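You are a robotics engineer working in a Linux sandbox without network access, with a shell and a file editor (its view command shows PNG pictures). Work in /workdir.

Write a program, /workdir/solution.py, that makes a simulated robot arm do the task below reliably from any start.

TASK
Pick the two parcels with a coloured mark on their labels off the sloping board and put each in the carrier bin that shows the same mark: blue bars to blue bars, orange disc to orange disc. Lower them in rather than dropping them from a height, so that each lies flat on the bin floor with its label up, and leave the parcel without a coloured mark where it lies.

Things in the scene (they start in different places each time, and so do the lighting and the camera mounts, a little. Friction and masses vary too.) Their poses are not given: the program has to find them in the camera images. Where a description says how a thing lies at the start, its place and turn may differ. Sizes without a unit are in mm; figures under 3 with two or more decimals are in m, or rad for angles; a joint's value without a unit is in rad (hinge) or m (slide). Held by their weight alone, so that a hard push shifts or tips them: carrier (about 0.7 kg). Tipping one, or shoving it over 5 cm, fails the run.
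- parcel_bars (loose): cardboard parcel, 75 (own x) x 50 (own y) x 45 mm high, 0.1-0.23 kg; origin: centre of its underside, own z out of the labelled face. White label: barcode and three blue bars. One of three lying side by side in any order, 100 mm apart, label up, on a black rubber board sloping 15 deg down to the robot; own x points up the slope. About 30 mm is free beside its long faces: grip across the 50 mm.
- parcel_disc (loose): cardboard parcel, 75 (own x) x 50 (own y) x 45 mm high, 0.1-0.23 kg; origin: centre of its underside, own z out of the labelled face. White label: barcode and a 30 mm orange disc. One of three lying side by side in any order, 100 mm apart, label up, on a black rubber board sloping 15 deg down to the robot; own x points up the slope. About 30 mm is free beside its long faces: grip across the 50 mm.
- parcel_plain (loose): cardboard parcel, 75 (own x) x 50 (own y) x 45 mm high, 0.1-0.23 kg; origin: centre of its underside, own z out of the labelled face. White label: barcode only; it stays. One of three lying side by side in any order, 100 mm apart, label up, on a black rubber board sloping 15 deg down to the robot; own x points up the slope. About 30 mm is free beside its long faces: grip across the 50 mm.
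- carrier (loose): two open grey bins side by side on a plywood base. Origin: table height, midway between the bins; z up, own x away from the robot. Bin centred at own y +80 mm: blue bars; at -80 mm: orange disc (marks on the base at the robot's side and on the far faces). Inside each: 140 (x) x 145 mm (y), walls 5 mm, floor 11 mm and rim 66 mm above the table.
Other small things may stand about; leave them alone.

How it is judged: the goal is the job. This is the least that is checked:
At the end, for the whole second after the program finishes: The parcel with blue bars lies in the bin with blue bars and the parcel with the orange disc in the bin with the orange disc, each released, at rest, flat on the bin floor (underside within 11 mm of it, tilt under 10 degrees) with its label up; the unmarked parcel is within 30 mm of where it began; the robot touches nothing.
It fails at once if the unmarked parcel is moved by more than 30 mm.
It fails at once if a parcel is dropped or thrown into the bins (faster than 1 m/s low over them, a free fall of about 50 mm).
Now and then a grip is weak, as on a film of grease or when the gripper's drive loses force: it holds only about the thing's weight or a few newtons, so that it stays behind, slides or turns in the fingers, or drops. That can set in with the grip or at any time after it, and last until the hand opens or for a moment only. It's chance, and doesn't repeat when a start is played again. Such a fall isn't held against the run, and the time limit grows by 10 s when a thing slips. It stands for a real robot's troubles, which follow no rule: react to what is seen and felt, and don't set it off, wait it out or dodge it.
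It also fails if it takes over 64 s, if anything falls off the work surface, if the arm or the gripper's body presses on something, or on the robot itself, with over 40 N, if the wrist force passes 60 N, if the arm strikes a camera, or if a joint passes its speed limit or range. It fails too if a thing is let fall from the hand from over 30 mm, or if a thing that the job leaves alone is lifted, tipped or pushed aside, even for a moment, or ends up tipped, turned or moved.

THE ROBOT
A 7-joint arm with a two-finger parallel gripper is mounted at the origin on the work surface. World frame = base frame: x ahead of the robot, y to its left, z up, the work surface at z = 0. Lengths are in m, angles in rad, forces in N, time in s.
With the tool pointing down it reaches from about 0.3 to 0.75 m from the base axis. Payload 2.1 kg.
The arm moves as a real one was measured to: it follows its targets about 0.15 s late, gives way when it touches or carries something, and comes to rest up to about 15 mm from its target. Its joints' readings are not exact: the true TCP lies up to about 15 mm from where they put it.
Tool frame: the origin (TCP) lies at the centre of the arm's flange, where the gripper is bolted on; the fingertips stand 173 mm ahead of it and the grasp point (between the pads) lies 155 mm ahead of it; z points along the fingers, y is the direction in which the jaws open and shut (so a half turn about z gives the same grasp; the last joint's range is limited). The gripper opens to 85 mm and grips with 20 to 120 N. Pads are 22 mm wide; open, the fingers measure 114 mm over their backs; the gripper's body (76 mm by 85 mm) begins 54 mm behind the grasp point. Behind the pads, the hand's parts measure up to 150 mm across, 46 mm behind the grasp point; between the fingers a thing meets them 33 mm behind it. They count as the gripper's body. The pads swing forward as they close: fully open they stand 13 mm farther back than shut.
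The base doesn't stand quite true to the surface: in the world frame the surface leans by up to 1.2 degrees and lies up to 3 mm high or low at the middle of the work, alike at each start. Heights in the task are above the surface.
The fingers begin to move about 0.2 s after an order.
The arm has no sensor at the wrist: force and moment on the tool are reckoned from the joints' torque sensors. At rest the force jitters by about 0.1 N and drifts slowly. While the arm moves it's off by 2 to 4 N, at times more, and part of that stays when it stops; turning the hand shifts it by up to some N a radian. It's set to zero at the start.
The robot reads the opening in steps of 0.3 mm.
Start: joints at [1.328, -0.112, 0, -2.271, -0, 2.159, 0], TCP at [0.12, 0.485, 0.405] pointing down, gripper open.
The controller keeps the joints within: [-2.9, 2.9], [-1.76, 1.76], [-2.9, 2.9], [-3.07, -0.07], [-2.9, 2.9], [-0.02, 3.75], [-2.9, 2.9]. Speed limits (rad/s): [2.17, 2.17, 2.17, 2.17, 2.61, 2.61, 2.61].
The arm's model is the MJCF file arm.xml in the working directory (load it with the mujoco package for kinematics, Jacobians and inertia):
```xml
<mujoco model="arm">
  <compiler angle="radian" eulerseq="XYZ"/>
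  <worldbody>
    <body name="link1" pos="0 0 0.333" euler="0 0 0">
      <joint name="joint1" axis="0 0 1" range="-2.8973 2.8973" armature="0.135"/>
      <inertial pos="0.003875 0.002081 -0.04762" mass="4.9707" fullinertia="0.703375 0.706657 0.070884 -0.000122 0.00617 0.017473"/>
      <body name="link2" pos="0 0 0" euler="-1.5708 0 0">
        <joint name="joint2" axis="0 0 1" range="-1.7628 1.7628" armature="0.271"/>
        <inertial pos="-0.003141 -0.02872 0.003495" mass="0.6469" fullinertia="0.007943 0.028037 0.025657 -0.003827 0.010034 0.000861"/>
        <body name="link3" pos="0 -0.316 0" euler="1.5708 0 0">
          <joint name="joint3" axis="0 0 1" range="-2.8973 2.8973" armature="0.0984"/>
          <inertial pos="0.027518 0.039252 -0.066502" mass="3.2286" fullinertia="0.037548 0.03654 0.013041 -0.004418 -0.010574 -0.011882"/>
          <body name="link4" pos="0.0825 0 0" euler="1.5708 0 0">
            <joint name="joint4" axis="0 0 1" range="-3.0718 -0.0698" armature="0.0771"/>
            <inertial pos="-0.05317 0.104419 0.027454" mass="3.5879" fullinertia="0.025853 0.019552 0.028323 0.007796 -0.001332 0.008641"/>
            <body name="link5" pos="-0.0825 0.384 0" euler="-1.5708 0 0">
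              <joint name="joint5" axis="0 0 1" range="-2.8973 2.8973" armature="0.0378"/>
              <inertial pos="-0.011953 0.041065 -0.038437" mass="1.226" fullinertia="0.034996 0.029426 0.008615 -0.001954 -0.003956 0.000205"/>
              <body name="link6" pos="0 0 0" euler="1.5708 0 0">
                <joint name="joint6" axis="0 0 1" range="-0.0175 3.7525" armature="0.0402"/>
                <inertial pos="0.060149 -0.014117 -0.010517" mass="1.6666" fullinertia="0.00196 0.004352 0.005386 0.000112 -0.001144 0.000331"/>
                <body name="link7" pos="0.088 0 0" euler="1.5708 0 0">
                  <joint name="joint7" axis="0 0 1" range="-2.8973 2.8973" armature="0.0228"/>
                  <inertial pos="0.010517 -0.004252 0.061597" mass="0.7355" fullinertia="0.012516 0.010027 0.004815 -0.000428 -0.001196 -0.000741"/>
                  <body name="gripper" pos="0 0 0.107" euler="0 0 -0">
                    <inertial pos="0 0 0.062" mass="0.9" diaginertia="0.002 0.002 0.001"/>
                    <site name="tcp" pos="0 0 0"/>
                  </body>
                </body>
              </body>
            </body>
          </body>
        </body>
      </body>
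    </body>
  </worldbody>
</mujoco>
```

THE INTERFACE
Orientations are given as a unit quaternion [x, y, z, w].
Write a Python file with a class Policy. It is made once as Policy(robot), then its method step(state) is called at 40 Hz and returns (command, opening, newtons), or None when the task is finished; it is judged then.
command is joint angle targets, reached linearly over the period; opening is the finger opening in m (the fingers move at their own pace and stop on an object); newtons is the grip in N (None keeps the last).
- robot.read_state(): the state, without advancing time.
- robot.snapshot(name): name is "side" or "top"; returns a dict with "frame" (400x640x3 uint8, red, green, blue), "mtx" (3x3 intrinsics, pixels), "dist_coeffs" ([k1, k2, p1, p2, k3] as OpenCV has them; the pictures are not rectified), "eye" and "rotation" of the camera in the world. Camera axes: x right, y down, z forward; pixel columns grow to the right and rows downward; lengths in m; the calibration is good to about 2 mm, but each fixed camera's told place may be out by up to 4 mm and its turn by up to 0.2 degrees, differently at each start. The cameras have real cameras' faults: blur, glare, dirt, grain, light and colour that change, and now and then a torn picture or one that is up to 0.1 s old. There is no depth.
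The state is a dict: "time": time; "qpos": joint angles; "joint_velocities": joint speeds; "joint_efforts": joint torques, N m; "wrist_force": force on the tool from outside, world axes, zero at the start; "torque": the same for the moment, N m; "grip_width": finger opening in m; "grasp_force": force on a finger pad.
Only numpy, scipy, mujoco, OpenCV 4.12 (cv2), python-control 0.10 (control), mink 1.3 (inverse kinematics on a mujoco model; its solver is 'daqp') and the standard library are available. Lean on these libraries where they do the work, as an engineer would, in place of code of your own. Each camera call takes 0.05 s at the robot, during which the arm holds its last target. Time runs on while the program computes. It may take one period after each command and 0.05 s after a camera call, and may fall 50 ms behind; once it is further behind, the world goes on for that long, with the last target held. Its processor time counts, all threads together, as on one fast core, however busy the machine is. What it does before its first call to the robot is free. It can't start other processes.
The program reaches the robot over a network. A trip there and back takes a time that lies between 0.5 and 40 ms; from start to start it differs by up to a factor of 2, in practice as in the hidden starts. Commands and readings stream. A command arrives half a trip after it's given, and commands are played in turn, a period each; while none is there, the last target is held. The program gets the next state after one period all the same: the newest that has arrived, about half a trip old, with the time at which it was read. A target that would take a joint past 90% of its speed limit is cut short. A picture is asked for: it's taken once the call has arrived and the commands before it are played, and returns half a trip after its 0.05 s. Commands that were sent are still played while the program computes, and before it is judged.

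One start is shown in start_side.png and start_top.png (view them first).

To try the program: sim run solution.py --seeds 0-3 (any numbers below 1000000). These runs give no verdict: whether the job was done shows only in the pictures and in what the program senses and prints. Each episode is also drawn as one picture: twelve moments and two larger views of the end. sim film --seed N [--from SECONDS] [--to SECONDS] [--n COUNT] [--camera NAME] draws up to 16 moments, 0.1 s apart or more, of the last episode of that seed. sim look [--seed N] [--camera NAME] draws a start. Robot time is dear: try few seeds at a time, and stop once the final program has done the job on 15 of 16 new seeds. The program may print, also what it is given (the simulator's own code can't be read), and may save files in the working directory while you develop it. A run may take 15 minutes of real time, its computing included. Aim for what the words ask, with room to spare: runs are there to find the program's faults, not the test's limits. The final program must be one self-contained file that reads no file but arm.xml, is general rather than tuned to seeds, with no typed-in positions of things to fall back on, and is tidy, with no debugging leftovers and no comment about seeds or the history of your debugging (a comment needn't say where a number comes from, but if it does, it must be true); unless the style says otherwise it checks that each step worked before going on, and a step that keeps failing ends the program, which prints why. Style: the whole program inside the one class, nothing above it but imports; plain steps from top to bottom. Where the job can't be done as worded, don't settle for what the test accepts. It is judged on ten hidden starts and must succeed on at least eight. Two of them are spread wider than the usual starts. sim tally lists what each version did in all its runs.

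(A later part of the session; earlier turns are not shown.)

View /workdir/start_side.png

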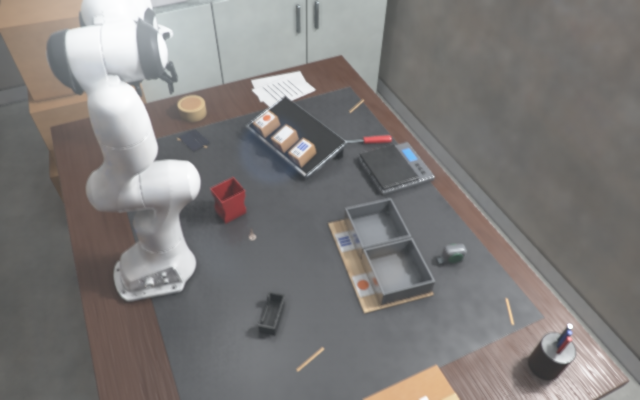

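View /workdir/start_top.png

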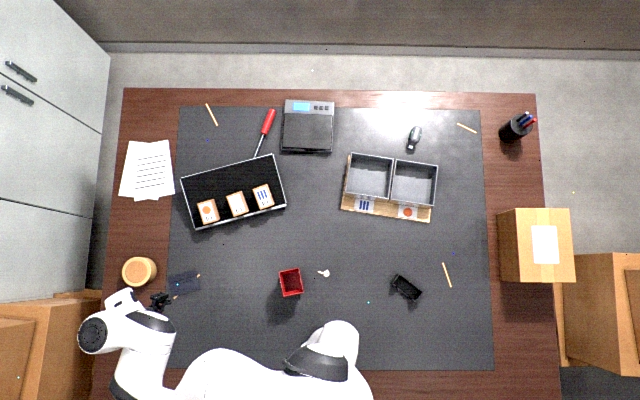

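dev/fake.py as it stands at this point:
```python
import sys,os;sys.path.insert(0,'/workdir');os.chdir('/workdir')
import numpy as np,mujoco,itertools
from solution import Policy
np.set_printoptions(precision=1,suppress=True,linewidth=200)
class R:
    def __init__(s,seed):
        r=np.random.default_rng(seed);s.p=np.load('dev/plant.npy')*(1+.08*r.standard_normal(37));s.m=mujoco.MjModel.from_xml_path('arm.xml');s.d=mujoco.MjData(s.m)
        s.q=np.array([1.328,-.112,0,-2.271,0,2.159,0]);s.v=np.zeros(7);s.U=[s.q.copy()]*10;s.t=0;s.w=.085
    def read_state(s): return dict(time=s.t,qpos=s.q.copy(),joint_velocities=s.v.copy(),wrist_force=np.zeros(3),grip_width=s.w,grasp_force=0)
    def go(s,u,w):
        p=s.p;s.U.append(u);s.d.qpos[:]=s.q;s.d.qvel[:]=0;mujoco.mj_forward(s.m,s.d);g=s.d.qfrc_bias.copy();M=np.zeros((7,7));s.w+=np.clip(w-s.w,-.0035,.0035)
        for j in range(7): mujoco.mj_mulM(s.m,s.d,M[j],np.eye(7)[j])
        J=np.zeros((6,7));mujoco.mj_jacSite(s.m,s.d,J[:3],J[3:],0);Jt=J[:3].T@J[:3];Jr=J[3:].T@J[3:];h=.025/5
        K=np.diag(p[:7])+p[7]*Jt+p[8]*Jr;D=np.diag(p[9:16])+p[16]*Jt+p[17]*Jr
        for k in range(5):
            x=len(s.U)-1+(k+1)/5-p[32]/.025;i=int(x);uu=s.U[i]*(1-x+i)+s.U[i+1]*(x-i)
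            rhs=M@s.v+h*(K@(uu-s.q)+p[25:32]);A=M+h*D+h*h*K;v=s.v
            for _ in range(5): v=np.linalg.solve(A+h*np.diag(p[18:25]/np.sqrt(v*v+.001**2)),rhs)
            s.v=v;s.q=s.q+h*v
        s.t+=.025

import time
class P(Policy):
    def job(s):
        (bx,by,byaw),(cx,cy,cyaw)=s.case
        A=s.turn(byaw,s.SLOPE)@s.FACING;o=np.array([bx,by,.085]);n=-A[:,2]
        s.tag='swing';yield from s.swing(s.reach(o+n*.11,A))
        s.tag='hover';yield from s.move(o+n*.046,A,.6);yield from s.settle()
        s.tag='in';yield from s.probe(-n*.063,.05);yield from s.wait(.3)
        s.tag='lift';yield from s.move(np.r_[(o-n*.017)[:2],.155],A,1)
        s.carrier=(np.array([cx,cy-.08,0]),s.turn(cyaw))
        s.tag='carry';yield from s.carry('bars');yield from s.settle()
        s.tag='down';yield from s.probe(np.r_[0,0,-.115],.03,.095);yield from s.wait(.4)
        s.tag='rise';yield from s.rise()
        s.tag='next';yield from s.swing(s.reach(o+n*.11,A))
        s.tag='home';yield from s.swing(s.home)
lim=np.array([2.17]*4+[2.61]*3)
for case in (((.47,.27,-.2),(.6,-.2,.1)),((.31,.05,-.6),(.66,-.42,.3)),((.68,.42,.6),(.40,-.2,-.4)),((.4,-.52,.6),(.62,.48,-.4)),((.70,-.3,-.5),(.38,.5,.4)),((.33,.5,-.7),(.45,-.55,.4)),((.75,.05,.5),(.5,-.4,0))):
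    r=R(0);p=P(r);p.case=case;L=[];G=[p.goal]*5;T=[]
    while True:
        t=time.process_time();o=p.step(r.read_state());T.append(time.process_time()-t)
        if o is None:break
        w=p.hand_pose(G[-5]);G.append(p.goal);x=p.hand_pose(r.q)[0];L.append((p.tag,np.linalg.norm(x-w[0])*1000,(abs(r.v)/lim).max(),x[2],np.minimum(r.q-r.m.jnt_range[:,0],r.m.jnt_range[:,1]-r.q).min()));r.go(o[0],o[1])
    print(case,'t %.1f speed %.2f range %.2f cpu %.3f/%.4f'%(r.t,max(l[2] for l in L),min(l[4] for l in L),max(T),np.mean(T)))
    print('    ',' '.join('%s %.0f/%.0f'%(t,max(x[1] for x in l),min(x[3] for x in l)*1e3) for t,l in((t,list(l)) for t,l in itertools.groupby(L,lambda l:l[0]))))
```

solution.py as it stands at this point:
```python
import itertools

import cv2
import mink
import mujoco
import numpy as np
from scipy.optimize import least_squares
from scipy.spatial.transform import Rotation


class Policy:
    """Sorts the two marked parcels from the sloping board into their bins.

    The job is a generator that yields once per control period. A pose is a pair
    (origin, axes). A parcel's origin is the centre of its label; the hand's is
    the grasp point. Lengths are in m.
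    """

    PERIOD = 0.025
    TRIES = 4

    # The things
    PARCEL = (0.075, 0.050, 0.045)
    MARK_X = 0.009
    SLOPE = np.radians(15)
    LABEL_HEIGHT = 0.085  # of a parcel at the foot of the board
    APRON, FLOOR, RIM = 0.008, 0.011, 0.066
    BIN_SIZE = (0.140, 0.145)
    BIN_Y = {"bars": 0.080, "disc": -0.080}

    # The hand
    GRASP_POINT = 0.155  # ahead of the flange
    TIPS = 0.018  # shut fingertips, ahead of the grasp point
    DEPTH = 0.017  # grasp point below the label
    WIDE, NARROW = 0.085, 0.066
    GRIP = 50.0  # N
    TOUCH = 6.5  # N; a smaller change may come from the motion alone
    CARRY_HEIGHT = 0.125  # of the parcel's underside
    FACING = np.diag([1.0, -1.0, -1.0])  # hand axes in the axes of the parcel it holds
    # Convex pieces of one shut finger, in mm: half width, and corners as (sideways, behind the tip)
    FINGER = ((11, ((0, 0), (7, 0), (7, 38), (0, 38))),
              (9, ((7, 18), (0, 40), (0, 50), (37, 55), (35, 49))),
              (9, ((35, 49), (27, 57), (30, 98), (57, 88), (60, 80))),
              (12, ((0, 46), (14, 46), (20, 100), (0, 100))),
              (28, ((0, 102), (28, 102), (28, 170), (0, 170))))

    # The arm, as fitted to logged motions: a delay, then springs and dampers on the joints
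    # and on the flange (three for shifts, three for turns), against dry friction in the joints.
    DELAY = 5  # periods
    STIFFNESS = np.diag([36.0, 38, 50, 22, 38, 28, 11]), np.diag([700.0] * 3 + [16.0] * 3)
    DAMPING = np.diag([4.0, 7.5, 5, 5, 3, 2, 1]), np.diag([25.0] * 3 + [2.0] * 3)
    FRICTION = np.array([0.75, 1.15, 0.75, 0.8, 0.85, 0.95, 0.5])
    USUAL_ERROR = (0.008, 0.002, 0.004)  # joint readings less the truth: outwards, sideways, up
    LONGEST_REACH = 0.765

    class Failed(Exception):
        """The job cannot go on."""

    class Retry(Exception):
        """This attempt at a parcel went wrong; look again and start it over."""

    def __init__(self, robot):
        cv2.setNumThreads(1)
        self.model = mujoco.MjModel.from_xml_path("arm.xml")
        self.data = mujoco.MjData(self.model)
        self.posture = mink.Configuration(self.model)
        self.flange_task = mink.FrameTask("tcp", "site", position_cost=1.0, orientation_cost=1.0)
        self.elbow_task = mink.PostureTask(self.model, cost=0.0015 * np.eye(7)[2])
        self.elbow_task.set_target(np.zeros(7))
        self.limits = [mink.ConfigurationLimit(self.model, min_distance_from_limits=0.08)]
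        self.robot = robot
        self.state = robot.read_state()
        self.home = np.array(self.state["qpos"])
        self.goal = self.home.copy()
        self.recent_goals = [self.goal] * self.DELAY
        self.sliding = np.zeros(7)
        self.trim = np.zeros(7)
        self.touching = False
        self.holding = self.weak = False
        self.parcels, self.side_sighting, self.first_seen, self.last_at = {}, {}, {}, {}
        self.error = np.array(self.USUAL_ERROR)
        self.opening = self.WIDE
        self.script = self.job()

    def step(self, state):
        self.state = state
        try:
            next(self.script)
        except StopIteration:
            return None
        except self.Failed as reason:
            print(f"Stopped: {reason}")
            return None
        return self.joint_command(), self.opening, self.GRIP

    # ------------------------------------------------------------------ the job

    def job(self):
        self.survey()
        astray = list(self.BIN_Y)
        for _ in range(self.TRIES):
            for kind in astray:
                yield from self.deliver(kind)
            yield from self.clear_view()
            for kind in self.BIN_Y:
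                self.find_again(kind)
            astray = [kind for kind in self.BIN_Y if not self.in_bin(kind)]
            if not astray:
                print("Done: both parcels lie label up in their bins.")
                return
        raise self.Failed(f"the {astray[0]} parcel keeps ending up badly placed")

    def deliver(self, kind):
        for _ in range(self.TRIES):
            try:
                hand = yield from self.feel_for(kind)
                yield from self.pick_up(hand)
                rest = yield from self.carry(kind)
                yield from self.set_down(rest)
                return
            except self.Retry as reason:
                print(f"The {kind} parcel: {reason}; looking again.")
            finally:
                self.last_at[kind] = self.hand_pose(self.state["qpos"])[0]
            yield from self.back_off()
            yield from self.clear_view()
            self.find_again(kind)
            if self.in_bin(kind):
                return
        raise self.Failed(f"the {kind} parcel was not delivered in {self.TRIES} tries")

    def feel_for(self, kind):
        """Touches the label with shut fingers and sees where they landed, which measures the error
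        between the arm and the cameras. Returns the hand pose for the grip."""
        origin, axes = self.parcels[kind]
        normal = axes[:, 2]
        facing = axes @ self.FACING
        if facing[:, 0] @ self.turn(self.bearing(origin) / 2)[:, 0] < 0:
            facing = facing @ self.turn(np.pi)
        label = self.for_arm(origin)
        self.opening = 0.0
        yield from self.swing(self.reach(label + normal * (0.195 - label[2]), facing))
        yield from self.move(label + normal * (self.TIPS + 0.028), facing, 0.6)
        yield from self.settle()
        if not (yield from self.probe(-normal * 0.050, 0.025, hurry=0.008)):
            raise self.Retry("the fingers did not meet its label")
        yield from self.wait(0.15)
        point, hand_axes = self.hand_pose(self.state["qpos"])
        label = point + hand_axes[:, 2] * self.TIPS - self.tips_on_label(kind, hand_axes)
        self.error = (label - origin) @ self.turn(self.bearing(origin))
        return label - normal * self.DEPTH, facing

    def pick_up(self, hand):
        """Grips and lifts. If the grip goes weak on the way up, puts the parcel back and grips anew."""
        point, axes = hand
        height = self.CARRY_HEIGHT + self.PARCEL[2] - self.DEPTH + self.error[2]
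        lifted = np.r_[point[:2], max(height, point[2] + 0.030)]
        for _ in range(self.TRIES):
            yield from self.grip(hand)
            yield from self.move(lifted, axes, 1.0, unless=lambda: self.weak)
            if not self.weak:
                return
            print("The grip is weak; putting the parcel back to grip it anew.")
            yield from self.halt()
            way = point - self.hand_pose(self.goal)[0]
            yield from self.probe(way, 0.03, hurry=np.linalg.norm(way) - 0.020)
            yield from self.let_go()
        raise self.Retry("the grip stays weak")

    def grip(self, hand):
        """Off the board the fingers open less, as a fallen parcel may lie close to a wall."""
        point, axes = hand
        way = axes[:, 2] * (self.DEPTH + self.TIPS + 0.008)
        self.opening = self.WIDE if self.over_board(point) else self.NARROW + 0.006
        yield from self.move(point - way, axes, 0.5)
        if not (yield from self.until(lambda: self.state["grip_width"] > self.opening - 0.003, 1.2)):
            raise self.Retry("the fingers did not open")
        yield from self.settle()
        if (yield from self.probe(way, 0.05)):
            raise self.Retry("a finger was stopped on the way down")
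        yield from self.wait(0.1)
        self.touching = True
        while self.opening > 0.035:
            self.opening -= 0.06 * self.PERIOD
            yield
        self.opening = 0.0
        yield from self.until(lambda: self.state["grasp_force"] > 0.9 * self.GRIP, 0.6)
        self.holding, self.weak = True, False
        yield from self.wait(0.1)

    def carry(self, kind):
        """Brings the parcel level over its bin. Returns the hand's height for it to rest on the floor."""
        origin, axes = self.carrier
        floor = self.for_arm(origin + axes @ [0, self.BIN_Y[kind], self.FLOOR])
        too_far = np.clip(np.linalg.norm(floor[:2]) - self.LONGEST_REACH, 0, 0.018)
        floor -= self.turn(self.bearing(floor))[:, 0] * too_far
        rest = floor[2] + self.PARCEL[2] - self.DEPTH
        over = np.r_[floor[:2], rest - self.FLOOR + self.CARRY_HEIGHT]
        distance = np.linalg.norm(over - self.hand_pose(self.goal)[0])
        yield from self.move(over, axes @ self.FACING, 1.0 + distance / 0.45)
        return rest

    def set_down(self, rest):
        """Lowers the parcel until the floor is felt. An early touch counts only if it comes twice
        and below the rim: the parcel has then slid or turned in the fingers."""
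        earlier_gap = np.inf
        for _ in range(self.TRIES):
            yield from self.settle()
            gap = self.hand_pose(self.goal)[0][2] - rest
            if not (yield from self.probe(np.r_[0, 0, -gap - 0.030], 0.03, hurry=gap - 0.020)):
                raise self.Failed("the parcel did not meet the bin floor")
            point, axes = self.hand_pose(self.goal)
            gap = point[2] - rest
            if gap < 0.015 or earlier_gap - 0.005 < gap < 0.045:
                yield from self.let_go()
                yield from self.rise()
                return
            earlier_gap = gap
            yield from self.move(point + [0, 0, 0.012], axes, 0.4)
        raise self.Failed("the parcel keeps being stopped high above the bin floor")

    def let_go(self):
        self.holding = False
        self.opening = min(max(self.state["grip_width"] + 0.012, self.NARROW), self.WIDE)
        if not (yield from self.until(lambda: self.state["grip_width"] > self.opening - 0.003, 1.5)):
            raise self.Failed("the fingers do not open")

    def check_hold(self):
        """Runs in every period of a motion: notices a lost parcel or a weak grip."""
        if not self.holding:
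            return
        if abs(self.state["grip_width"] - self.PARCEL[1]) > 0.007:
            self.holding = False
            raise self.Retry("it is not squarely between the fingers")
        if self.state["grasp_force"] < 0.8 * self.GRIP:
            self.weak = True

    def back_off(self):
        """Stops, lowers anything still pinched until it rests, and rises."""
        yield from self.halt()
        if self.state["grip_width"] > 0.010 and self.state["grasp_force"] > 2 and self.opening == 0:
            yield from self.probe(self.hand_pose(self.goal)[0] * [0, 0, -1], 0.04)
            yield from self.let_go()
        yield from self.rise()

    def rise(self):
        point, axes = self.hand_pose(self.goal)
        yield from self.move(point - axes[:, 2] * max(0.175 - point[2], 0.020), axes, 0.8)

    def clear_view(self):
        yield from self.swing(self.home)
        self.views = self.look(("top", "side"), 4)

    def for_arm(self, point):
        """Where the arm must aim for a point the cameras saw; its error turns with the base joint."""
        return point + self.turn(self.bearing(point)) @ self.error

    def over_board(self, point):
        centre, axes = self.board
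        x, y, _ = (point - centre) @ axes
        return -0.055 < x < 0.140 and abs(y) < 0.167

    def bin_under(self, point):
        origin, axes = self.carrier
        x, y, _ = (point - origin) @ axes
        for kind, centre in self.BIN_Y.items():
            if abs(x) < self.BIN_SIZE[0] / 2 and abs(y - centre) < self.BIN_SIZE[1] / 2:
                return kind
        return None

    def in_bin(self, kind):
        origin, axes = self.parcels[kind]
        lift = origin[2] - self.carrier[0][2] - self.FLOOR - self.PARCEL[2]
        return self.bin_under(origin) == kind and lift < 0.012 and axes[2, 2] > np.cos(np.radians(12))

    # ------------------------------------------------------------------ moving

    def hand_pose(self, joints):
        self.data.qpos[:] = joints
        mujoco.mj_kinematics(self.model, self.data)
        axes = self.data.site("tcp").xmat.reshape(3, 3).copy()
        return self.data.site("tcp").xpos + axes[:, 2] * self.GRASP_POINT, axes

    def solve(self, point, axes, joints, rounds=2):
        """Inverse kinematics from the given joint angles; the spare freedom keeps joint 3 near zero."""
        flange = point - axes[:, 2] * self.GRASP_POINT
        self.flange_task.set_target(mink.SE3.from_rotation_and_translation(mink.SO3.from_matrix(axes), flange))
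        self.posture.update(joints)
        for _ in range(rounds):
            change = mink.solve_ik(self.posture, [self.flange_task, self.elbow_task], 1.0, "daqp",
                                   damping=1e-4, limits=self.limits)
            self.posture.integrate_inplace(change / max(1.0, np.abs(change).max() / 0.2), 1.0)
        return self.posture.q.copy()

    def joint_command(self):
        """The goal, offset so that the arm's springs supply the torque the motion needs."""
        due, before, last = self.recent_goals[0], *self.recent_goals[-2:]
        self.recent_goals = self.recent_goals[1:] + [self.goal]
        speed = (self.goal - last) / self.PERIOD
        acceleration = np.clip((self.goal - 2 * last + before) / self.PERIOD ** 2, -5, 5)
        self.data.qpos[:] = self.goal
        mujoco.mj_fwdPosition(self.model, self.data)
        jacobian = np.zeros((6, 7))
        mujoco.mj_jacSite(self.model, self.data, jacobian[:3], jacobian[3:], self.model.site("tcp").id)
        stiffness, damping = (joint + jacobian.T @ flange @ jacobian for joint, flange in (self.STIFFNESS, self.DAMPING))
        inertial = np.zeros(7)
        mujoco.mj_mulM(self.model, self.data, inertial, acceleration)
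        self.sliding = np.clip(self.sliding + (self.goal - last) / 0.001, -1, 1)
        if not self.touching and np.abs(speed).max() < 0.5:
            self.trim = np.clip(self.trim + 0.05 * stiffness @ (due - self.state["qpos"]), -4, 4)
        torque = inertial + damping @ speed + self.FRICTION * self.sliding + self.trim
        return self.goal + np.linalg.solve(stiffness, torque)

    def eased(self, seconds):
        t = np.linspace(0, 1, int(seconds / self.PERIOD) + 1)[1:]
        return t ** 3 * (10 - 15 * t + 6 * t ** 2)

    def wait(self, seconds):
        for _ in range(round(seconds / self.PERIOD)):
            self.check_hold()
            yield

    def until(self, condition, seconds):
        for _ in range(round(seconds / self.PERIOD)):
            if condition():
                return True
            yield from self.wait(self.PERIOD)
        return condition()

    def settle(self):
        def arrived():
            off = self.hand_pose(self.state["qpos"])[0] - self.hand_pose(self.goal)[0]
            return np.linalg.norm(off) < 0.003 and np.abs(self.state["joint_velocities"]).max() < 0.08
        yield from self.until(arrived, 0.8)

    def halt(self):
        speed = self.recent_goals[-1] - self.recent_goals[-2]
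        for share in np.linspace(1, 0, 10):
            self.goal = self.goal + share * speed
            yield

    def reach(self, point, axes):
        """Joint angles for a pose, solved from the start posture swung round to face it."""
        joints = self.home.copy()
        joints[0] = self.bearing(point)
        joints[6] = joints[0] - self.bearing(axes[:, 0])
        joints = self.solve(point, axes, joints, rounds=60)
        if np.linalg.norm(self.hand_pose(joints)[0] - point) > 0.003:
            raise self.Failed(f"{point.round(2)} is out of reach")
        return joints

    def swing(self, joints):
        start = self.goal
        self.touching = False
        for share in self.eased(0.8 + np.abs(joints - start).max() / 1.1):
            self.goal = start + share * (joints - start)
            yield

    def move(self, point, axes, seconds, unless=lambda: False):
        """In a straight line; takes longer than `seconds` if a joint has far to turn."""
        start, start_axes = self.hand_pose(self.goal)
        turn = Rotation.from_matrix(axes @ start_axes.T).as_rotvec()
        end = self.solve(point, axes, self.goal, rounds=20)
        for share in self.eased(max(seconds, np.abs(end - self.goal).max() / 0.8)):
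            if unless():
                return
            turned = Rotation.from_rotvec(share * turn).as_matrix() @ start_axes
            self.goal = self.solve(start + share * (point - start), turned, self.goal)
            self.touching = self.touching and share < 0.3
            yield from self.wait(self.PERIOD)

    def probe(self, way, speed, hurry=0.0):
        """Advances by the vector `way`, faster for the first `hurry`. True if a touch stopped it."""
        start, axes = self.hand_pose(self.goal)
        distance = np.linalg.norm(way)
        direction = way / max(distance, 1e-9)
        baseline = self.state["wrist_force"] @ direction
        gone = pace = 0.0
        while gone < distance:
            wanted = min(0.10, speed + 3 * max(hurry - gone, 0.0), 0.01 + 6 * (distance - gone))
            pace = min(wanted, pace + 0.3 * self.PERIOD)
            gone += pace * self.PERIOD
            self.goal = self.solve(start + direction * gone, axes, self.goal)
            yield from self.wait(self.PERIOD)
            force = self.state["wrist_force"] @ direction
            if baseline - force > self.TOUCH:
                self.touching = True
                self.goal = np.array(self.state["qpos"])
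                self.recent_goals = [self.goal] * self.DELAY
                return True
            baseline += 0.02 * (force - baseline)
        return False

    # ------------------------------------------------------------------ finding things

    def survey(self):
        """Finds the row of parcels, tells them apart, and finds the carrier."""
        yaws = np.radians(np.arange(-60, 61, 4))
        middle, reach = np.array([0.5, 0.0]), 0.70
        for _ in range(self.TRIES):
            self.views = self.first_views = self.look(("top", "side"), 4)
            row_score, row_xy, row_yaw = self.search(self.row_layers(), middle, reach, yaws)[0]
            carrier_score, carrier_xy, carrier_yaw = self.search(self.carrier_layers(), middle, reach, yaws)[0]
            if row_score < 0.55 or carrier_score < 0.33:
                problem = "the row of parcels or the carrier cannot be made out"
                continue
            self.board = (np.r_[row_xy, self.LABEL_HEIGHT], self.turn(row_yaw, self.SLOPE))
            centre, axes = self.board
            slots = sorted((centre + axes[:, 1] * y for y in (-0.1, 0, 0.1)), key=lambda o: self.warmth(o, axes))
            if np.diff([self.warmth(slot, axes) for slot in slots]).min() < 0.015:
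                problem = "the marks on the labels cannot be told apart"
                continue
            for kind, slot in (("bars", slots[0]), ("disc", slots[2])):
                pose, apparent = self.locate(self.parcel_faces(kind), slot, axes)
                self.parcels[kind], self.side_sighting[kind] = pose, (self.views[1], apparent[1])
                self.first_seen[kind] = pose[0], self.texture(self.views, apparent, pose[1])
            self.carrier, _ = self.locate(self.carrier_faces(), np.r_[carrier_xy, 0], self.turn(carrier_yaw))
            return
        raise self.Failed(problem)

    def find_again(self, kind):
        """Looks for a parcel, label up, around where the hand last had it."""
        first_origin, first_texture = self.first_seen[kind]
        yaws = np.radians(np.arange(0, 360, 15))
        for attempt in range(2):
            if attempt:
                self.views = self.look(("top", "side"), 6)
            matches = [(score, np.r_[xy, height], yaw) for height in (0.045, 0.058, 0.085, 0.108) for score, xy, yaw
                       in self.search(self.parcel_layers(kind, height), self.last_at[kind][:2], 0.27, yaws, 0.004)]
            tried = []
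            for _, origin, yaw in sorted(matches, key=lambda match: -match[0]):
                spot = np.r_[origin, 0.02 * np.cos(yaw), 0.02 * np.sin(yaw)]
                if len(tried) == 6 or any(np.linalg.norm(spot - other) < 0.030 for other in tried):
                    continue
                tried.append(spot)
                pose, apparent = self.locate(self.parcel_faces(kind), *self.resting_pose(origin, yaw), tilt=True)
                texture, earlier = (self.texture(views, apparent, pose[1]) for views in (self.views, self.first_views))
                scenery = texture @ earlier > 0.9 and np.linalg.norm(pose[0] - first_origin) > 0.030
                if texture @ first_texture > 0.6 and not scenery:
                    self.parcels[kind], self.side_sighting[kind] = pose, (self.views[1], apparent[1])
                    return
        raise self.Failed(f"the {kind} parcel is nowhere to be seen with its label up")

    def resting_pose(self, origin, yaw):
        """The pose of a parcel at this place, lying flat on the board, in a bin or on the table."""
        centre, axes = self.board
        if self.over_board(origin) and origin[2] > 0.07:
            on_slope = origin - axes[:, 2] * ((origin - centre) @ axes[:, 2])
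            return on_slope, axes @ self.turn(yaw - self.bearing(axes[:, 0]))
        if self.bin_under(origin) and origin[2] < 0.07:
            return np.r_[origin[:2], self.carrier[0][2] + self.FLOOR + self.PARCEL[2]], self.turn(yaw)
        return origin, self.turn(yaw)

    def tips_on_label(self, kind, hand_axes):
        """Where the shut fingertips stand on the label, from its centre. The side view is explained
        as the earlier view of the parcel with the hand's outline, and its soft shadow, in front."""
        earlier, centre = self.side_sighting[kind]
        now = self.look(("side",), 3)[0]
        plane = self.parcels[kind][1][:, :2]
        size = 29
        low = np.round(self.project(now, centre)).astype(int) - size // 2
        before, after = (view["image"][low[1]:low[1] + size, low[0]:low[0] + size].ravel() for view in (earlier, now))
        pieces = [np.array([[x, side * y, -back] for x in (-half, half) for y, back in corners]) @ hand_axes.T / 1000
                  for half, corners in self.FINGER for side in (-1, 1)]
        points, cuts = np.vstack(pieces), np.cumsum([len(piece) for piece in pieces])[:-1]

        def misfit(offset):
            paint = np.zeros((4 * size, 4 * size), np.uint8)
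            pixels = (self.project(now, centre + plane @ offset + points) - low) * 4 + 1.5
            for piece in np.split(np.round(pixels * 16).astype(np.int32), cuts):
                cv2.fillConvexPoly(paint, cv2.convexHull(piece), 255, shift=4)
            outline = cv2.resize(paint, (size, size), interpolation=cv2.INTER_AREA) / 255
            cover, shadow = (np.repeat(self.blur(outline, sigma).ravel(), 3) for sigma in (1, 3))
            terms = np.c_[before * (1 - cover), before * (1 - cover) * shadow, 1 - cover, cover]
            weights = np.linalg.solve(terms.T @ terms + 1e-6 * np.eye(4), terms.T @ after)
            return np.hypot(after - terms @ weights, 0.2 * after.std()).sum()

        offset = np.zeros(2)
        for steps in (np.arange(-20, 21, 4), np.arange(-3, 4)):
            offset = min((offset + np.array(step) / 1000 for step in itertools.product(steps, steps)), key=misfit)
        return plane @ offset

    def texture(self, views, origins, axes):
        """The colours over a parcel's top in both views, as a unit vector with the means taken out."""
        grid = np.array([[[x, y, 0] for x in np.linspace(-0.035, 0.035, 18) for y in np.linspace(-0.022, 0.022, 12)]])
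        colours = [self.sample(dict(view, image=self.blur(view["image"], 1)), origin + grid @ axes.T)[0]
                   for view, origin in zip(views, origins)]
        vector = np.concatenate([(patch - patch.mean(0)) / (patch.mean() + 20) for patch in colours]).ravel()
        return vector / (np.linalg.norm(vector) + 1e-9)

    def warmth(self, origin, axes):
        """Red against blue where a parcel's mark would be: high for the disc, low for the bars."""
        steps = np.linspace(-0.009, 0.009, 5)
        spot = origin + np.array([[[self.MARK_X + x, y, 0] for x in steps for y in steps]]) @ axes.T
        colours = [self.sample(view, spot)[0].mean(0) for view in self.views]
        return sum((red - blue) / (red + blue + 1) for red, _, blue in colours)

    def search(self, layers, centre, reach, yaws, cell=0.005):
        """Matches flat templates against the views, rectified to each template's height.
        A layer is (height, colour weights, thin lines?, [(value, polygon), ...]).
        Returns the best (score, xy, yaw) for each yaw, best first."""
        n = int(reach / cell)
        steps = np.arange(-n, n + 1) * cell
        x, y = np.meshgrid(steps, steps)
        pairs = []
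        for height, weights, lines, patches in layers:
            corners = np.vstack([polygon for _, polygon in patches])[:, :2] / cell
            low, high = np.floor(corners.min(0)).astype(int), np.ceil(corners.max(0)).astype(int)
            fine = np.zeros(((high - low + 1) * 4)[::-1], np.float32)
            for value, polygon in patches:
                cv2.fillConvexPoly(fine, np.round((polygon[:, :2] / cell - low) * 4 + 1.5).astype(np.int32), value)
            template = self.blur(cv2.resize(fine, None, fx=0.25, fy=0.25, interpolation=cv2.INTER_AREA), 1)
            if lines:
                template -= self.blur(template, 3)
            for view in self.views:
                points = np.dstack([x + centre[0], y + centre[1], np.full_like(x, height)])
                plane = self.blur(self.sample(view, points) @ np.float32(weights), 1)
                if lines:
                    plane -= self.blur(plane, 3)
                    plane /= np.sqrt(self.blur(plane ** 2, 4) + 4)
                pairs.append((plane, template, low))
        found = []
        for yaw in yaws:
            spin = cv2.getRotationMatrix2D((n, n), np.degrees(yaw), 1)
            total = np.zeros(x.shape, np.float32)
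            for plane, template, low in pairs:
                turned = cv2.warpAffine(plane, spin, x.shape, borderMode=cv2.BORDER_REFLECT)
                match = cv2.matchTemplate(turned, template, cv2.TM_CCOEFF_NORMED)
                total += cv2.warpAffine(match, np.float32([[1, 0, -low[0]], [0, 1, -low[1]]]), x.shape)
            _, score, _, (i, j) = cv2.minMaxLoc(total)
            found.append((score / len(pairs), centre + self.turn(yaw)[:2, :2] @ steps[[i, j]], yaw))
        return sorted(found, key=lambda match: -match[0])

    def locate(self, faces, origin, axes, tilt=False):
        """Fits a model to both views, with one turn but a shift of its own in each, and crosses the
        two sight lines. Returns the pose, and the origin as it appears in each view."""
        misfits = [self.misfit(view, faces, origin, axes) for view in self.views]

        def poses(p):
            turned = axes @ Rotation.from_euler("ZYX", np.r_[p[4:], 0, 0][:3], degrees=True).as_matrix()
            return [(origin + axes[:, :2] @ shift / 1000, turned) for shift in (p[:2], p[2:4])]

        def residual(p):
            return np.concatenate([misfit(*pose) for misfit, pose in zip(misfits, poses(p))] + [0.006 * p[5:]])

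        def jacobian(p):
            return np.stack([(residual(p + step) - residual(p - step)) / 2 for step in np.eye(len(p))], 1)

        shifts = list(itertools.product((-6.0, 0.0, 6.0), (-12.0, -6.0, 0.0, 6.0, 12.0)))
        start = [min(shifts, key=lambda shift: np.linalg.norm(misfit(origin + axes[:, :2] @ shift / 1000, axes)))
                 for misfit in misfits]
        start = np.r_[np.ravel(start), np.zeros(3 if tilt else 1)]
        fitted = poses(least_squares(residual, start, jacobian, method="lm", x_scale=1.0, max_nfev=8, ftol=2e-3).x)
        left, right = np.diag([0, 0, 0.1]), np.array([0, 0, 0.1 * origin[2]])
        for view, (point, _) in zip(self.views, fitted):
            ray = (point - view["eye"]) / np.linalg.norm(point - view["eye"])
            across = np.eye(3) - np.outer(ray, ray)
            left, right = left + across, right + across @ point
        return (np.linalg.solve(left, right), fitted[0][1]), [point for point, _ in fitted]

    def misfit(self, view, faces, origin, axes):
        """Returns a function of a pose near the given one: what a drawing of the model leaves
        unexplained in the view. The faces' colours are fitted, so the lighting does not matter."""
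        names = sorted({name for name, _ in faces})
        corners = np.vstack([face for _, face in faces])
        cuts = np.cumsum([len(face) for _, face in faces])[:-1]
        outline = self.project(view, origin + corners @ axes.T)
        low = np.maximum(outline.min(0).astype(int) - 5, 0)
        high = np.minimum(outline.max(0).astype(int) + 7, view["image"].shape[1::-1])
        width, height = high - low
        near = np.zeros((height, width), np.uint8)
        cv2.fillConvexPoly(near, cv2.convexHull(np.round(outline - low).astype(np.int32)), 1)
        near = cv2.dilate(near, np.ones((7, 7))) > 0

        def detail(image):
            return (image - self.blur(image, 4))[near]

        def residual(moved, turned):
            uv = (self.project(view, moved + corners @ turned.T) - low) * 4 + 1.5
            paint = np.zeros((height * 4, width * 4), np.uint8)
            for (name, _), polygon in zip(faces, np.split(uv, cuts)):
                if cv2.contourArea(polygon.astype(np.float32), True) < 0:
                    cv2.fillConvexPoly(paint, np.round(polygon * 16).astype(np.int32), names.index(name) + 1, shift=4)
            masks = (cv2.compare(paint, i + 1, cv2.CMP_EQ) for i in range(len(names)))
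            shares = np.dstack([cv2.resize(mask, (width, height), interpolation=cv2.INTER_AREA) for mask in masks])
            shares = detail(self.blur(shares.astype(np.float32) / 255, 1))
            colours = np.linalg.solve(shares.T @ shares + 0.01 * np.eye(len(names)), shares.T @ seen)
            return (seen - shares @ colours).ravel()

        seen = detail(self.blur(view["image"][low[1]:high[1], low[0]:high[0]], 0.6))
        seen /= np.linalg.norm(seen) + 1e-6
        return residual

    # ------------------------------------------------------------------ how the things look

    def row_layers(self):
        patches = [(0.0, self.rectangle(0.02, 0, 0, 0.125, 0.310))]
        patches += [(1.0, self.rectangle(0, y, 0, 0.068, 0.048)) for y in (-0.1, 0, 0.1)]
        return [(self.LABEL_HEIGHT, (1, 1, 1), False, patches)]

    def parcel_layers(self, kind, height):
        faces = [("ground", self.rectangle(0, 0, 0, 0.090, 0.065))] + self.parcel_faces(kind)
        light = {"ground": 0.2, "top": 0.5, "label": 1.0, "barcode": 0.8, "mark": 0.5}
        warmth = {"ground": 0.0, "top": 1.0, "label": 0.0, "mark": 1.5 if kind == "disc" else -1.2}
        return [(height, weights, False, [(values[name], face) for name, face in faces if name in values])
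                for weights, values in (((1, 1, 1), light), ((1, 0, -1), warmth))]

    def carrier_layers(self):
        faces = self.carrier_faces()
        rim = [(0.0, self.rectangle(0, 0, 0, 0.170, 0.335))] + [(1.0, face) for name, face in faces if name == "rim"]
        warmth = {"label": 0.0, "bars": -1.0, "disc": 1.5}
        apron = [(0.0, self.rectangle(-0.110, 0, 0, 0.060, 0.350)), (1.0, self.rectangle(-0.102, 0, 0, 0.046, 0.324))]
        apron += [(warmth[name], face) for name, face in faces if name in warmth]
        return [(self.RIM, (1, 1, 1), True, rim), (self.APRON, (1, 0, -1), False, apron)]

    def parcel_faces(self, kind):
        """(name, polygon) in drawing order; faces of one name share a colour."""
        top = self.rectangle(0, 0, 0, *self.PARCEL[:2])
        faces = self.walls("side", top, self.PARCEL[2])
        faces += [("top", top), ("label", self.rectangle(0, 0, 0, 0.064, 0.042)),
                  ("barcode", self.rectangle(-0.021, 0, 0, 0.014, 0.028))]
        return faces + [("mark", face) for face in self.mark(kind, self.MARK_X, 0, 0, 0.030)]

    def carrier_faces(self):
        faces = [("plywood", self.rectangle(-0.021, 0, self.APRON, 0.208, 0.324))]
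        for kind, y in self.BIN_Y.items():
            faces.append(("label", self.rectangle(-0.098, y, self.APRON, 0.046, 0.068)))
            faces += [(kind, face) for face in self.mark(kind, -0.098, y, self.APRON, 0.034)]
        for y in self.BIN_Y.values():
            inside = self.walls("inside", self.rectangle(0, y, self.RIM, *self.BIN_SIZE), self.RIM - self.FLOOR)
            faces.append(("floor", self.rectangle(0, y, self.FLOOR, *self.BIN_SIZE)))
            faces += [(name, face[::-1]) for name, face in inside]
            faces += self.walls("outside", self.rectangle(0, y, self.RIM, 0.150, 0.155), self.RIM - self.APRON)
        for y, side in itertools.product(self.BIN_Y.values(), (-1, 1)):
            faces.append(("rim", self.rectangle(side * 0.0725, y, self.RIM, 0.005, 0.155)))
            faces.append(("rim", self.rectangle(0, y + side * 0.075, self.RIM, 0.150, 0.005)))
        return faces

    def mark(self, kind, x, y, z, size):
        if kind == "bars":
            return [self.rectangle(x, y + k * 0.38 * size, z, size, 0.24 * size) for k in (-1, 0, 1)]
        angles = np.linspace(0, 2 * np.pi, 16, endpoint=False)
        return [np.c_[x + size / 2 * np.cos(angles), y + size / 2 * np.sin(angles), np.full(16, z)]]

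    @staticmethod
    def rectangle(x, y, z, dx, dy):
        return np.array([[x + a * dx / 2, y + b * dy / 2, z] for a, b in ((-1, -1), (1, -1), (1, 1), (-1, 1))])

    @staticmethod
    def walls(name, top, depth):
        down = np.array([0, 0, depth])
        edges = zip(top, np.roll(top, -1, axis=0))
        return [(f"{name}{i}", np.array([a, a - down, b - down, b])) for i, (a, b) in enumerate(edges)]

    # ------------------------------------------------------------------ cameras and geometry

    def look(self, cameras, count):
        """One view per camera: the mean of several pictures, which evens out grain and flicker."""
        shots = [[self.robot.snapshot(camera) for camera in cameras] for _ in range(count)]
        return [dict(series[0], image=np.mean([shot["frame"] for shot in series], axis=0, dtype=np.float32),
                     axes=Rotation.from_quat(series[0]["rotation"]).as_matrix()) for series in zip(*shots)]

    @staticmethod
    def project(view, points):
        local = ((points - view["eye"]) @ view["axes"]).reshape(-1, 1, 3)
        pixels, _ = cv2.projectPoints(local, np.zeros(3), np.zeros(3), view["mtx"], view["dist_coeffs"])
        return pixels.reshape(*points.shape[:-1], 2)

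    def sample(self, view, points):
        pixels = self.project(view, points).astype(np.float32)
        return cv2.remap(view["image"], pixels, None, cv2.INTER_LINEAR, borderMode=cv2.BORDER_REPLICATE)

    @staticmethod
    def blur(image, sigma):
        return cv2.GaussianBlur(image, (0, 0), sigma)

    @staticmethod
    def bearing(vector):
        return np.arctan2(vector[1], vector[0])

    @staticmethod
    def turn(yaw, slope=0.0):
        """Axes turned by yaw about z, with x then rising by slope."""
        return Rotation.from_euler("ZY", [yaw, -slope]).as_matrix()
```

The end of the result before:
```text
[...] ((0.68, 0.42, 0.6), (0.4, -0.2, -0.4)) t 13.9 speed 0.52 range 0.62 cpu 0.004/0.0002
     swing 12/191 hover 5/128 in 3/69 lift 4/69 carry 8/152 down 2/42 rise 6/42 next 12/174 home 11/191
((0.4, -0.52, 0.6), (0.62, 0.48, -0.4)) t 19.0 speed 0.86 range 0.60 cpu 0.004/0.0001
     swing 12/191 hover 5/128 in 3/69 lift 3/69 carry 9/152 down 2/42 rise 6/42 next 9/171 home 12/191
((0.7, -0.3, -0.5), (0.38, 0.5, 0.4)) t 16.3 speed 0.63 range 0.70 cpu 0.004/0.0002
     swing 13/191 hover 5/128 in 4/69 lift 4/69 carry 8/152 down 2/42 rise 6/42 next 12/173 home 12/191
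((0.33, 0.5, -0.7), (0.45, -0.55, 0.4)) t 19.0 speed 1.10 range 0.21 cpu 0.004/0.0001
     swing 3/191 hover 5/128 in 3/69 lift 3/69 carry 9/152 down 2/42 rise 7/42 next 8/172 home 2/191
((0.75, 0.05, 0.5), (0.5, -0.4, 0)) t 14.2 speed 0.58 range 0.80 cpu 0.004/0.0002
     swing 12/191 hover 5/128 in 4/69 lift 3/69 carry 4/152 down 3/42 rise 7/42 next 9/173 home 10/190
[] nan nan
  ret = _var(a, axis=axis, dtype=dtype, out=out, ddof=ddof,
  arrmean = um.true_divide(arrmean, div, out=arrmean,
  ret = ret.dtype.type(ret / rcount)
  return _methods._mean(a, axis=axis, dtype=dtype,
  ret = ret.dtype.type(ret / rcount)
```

```bash
cd /workdir; python - <<'E'
s=open('solution.py').read()
def rep(a,b):
    global s
    assert s.count(a)==1,a
    s=s.replace(a,b)
def between(a,b,new):
    global s
    i=s.index(a);j=s.index(b,i);s=s[:i]+new+s[j:]
rep("from scipy.optimize","from scipy.interpolate import CubicSpline\nfrom scipy.optimize")
rep("    LONGEST_REACH = 0.765\n","    LONGEST_REACH = 0.765\n    JOINT_SPEED = 1.3  # rad/s\n")
rep("        self.opening = self.WIDE\n        self.script","        self.lean = 0.0\n        self.opening = self.WIDE\n        self.script")
between("        facing = axes @ self.FACING\n        if facing[:, 0]","        yield from self.move(label + normal",'''        label = self.for_arm(origin)
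        facing = self.choose_facing(label, axes)
        self.opening = 0.0
        yield from self.swing(self.reach(np.r_[label[:2], 0.195], facing))
''')
rep('''    def pick_up(self''','''    def choose_facing(self, label, axes):
        """The hand's axes for a parcel: jaws across its width, turned the nearer way round. Close to
        the base the hand leans outwards about the jaws' line, so that the elbow need not fold so far."""
        square = axes @ self.FACING
        if square[:, 0] @ self.turn(self.bearing(label) / 2)[:, 0] < 0:
            square = square @ self.turn(np.pi)
        for self.lean in np.radians([0, 5, 10, 15]):
            facing = square @ self.turn(0, self.lean)
            if self.solve(label, facing, self.swung_round(label, facing), rounds=30)[3] > -2.88:
                break
        return facing

    def pick_up(self''')
between("        too_far = ","        rest = floor[2]",'''        spare_reach = self.LONGEST_REACH - np.linalg.norm(floor[:2])
        floor += self.turn(self.bearing(floor))[:, 0] * np.clip(spare_reach, -0.018, 0)
        facing = axes @ self.FACING @ self.turn(0, np.clip(spare_reach / 0.26, 0, self.lean))
''')
rep("self.move(over, axes @ self.FACING, 1.0","self.move(over, facing, 1.0")
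rep("point - axes[:, 2] * max(0.175 - point[2], 0.020)","point + [0, 0, max(0.175 - point[2], 0.020)]")
between("    def eased(self","    def wait(self","")
between("    def reach(self","    def probe(",'''    def swung_round(self, point, axes):
        """The start posture turned to face a pose, as a first guess for its joint angles."""
        joints = self.home.copy()
        joints[0] = self.bearing(point)
        joints[6] = joints[0] - self.bearing(axes[:, 0])
        return joints

    def reach(self, point, axes):
        joints = self.solve(point, axes, self.swung_round(point, axes), rounds=60)
        self.check_reach(point, joints)
        return joints

    def check_reach(self, point, joints):
        if np.linalg.norm(self.hand_pose(joints)[0] - point) > 0.005:
            raise self.Failed(f"{point.round(2)} is out of reach")

    def swing(self, joints):
        self.touching = False
        yield from self.follow([self.goal, joints], 0.8 + np.abs(joints - self.goal).max() / 1.1)

    def move(self, point, axes, seconds, unless=None):
        """Takes the hand to a pose in a straight line."""
        start, start_axes = self.hand_pose(self.goal)
        turn = Rotation.from_matrix(axes @ start_axes.T).as_rotvec()
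        path = [self.goal]
        for share in np.linspace(0, 1, 4 + int(np.linalg.norm(point - start) / 0.025))[1:]:
            turned = Rotation.from_rotvec(share * turn).as_matrix() @ start_axes
            path.append(self.solve(start + share * (point - start), turned, path[-1], rounds=3))
        self.check_reach(point, path[-1])
        yield from self.follow(path, seconds, unless)

    def follow(self, path, seconds, unless=None):
        """Plays joint waypoints with a smooth start and stop, slower if a joint would be too fast."""
        curve = CubicSpline(np.linspace(0, 1, len(path)), path)

        def eased(count):
            t = np.linspace(0, 1, count + 1)
            return t ** 3 * (10 - 15 * t + 6 * t ** 2)

        seconds = max(seconds, 50 * np.abs(np.diff(curve(eased(50)), axis=0)).max() / self.JOINT_SPEED)
        for share in eased(round(seconds / self.PERIOD))[1:]:
            if unless and unless():
                return
            self.goal = curve(share)
            self.touching = self.touching and share < 0.3
            yield from self.wait(self.PERIOD)

''')
rep("JOINT_SPEED = 1.3  # rad/s","JOINT_SPEED = 0.62 * np.array([2.17] * 4 + [2.61] * 3)")
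rep("50 * np.abs(np.diff(curve(eased(50)), axis=0)).max() / self.JOINT_SPEED)","50 * np.abs(np.diff(curve(eased(50)), axis=0) / self.JOINT_SPEED).max())")
rep('''        plane = self.parcels[kind][1][:, :2]
''','''        plane, normal = self.parcels[kind][1][:, :2], self.parcels[kind][1][:, 2]
''')
rep('''for piece in pieces])[:-1]
''','''for piece in pieces])[:-1]
        raised = -(points @ normal).min() * normal  # leaning fingers stand on a corner
''')
rep("centre + plane @ offset + points","centre + raised + plane @ offset + points")
rep("        return plane @ offset\n","        return raised + plane @ offset\n")
rep('''        for self.lean in np.radians([0, 5, 10, 15]):
            facing = square @ self.turn(0, self.lean)
''','''        for lean in np.radians([0, 5, 10, 15]):
            facing = square @ self.turn(0, lean)
''')
rep("                break\n        return facing","                break\n        return facing, lean")
rep("        facing = self.choose_facing(label, axes)","        facing, self.lean = self.choose_facing(label, axes)")
open('solution.py','w').write(s)
f=open('dev/fake.py').read()
f=f.replace("A=s.turn(byaw,s.SLOPE)@s.FACING;o=np.array([bx,by,.085]);n=-A[:,2]","B=s.turn(byaw,s.SLOPE);o=np.array([bx,by,.085]);n=B[:,2];A,s.lean=s.choose_facing(o,B);print('lean',np.degrees(s.lean))").replace("s.reach(o+n*.11,A)","s.reach(o+[0,0,.11],A)")
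f=f.replace("((.68,.42,.6)","((.34,.07,-.5),(.6,-.3,.1)),((.35,0,0),(.55,.4,-.2)),((.68,.42,.6)")
open('dev/fake.py','w').write(f)
E
OMP_NUM_THREADS=1 python dev/fake.py; cd dev; OMP_NUM_THREADS=1 python tf.py 'c*' | grep -v cand
```

```text
lean 0.0
((0.47, 0.27, -0.2), (0.6, -0.2, 0.1)) t 14.2 speed 0.60 range 0.64 cpu 0.008/0.0001
     swing 7/194 hover 4/129 in 2/69 lift 3/69 carry 7/152 down 2/42 rise 7/42 next 6/173 home 6/194
lean 14.999999999999998
((0.31, 0.05, -0.6), (0.66, -0.42, 0.3)) t 15.5 speed 0.62 range 0.08 cpu 0.013/0.0001
     swing 7/194 hover 4/128 in 3/69 lift 3/69 carry 7/154 down 2/42 rise 7/42 next 7/172 home 7/195
lean 14.999999999999998
((0.34, 0.07, -0.5), (0.6, -0.3, 0.1)) t 14.6 speed 0.63 range 0.17 cpu 0.013/0.0001
     swing 7/194 hover 4/128 in 2/69 lift 3/69 carry 6/154 down 2/42 rise 7/42 next 7/172 home 8/195
lean 14.999999999999998
((0.35, 0, 0), (0.55, 0.4, -0.2)) t 15.1 speed 0.63 range 0.17 cpu 0.013/0.0001
     swing 8/194 hover 4/128 in 2/69 lift 3/69 carry 6/154 down 2/42 rise 7/42 next 7/172 home 7/195
lean 0.0
((0.68, 0.42, 0.6), (0.4, -0.2, -0.4)) t 14.1 speed 0.53 range 0.62 cpu 0.008/0.0001
     swing 11/195 hover 5/130 in 3/69 lift 4/69 carry 8/152 down 2/42 rise 6/42 next 12/174 home 10/195
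lean 0.0
((0.4, -0.52, 0.6), (0.62, 0.48, -0.4)) t 20.8 speed 0.62 range 0.60 cpu 0.010/0.0001
     swing 11/195 hover 5/130 in 3/69 lift 3/69 carry 5/152 down 2/42 rise 6/42 next 9/171 home 10/195
lean 0.0
((0.7, -0.3, -0.5), (0.38, 0.5, 0.4)) t 16.3 speed 0.62 range 0.70 cpu 0.010/0.0001
     swing 13/195 hover 5/130 in 3/69 lift 4/69 carry 8/152 down 2/42 rise 6/42 next 13/173 home 12/194
lean 0.0
((0.33, 0.5, -0.7), (0.45, -0.55, 0.4)) t 21.4 speed 0.63 range 0.22 cpu 0.011/0.0001
     swing 3/195 hover 5/130 in 3/69 lift 3/69 carry 5/152 down 2/42 rise 7/42 next 8/172 home 2/195
lean 0.0
((0.75, 0.05, 0.5), (0.5, -0.4, 0)) t 14.1 speed 0.57 range 0.80 cpu 0.007/0.0001
     swing 12/195 hover 5/130 in 3/69 lift 3/69 carry 4/152 down 3/42 rise 7/42 next 10/173 home 10/194
[-4.  -5.5 -3.8 -2.8 -2.6 -3.5 -1.2 -3.3 -0.9 -3.8  4.8  5.8  2.9] 3.4590308698672345 -1.3808545558607397
/workdir/data/run_c_1799220351085013270.pkl 1.50
   bars True [ 1.3  5.8 -2.7] 0.30
   disc True [ 2.1  3.3 -0.3] 0.32
/workdir/data/run_c_1799220351977947006.pkl 1.68
   bars True [ 4.3 -1.1 -0.1] 0.34
   disc True [ 3.6 -2.3  2.6] 0.42
/workdir/data/run_c_1799220352417985280.pkl 1.33
   bars True [-5.1 -4.9 -1.2] 0.29
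   disc True [-1.7 -0.5 -1. ] 0.31
/workdir/data/run_c_1799220354214200673.pkl 1.16
   bars True [-4.1  0.   0.9] 0.34
   disc True [-6.2  3.4  2.8] 0.33
/workdir/data/run_c_1799220376997652675.pkl 1.12
   bars True [-0.5  4.2 -3.9] 0.30
   disc True [-3.2  5.4 -2.1] 0.30
/workdir/data/run_c_1799220411475556240.pkl 1.35
   bars True [-7.1 -6.   1.8] 0.35
   the disc parcel is nowhere to be seen with its label up
```

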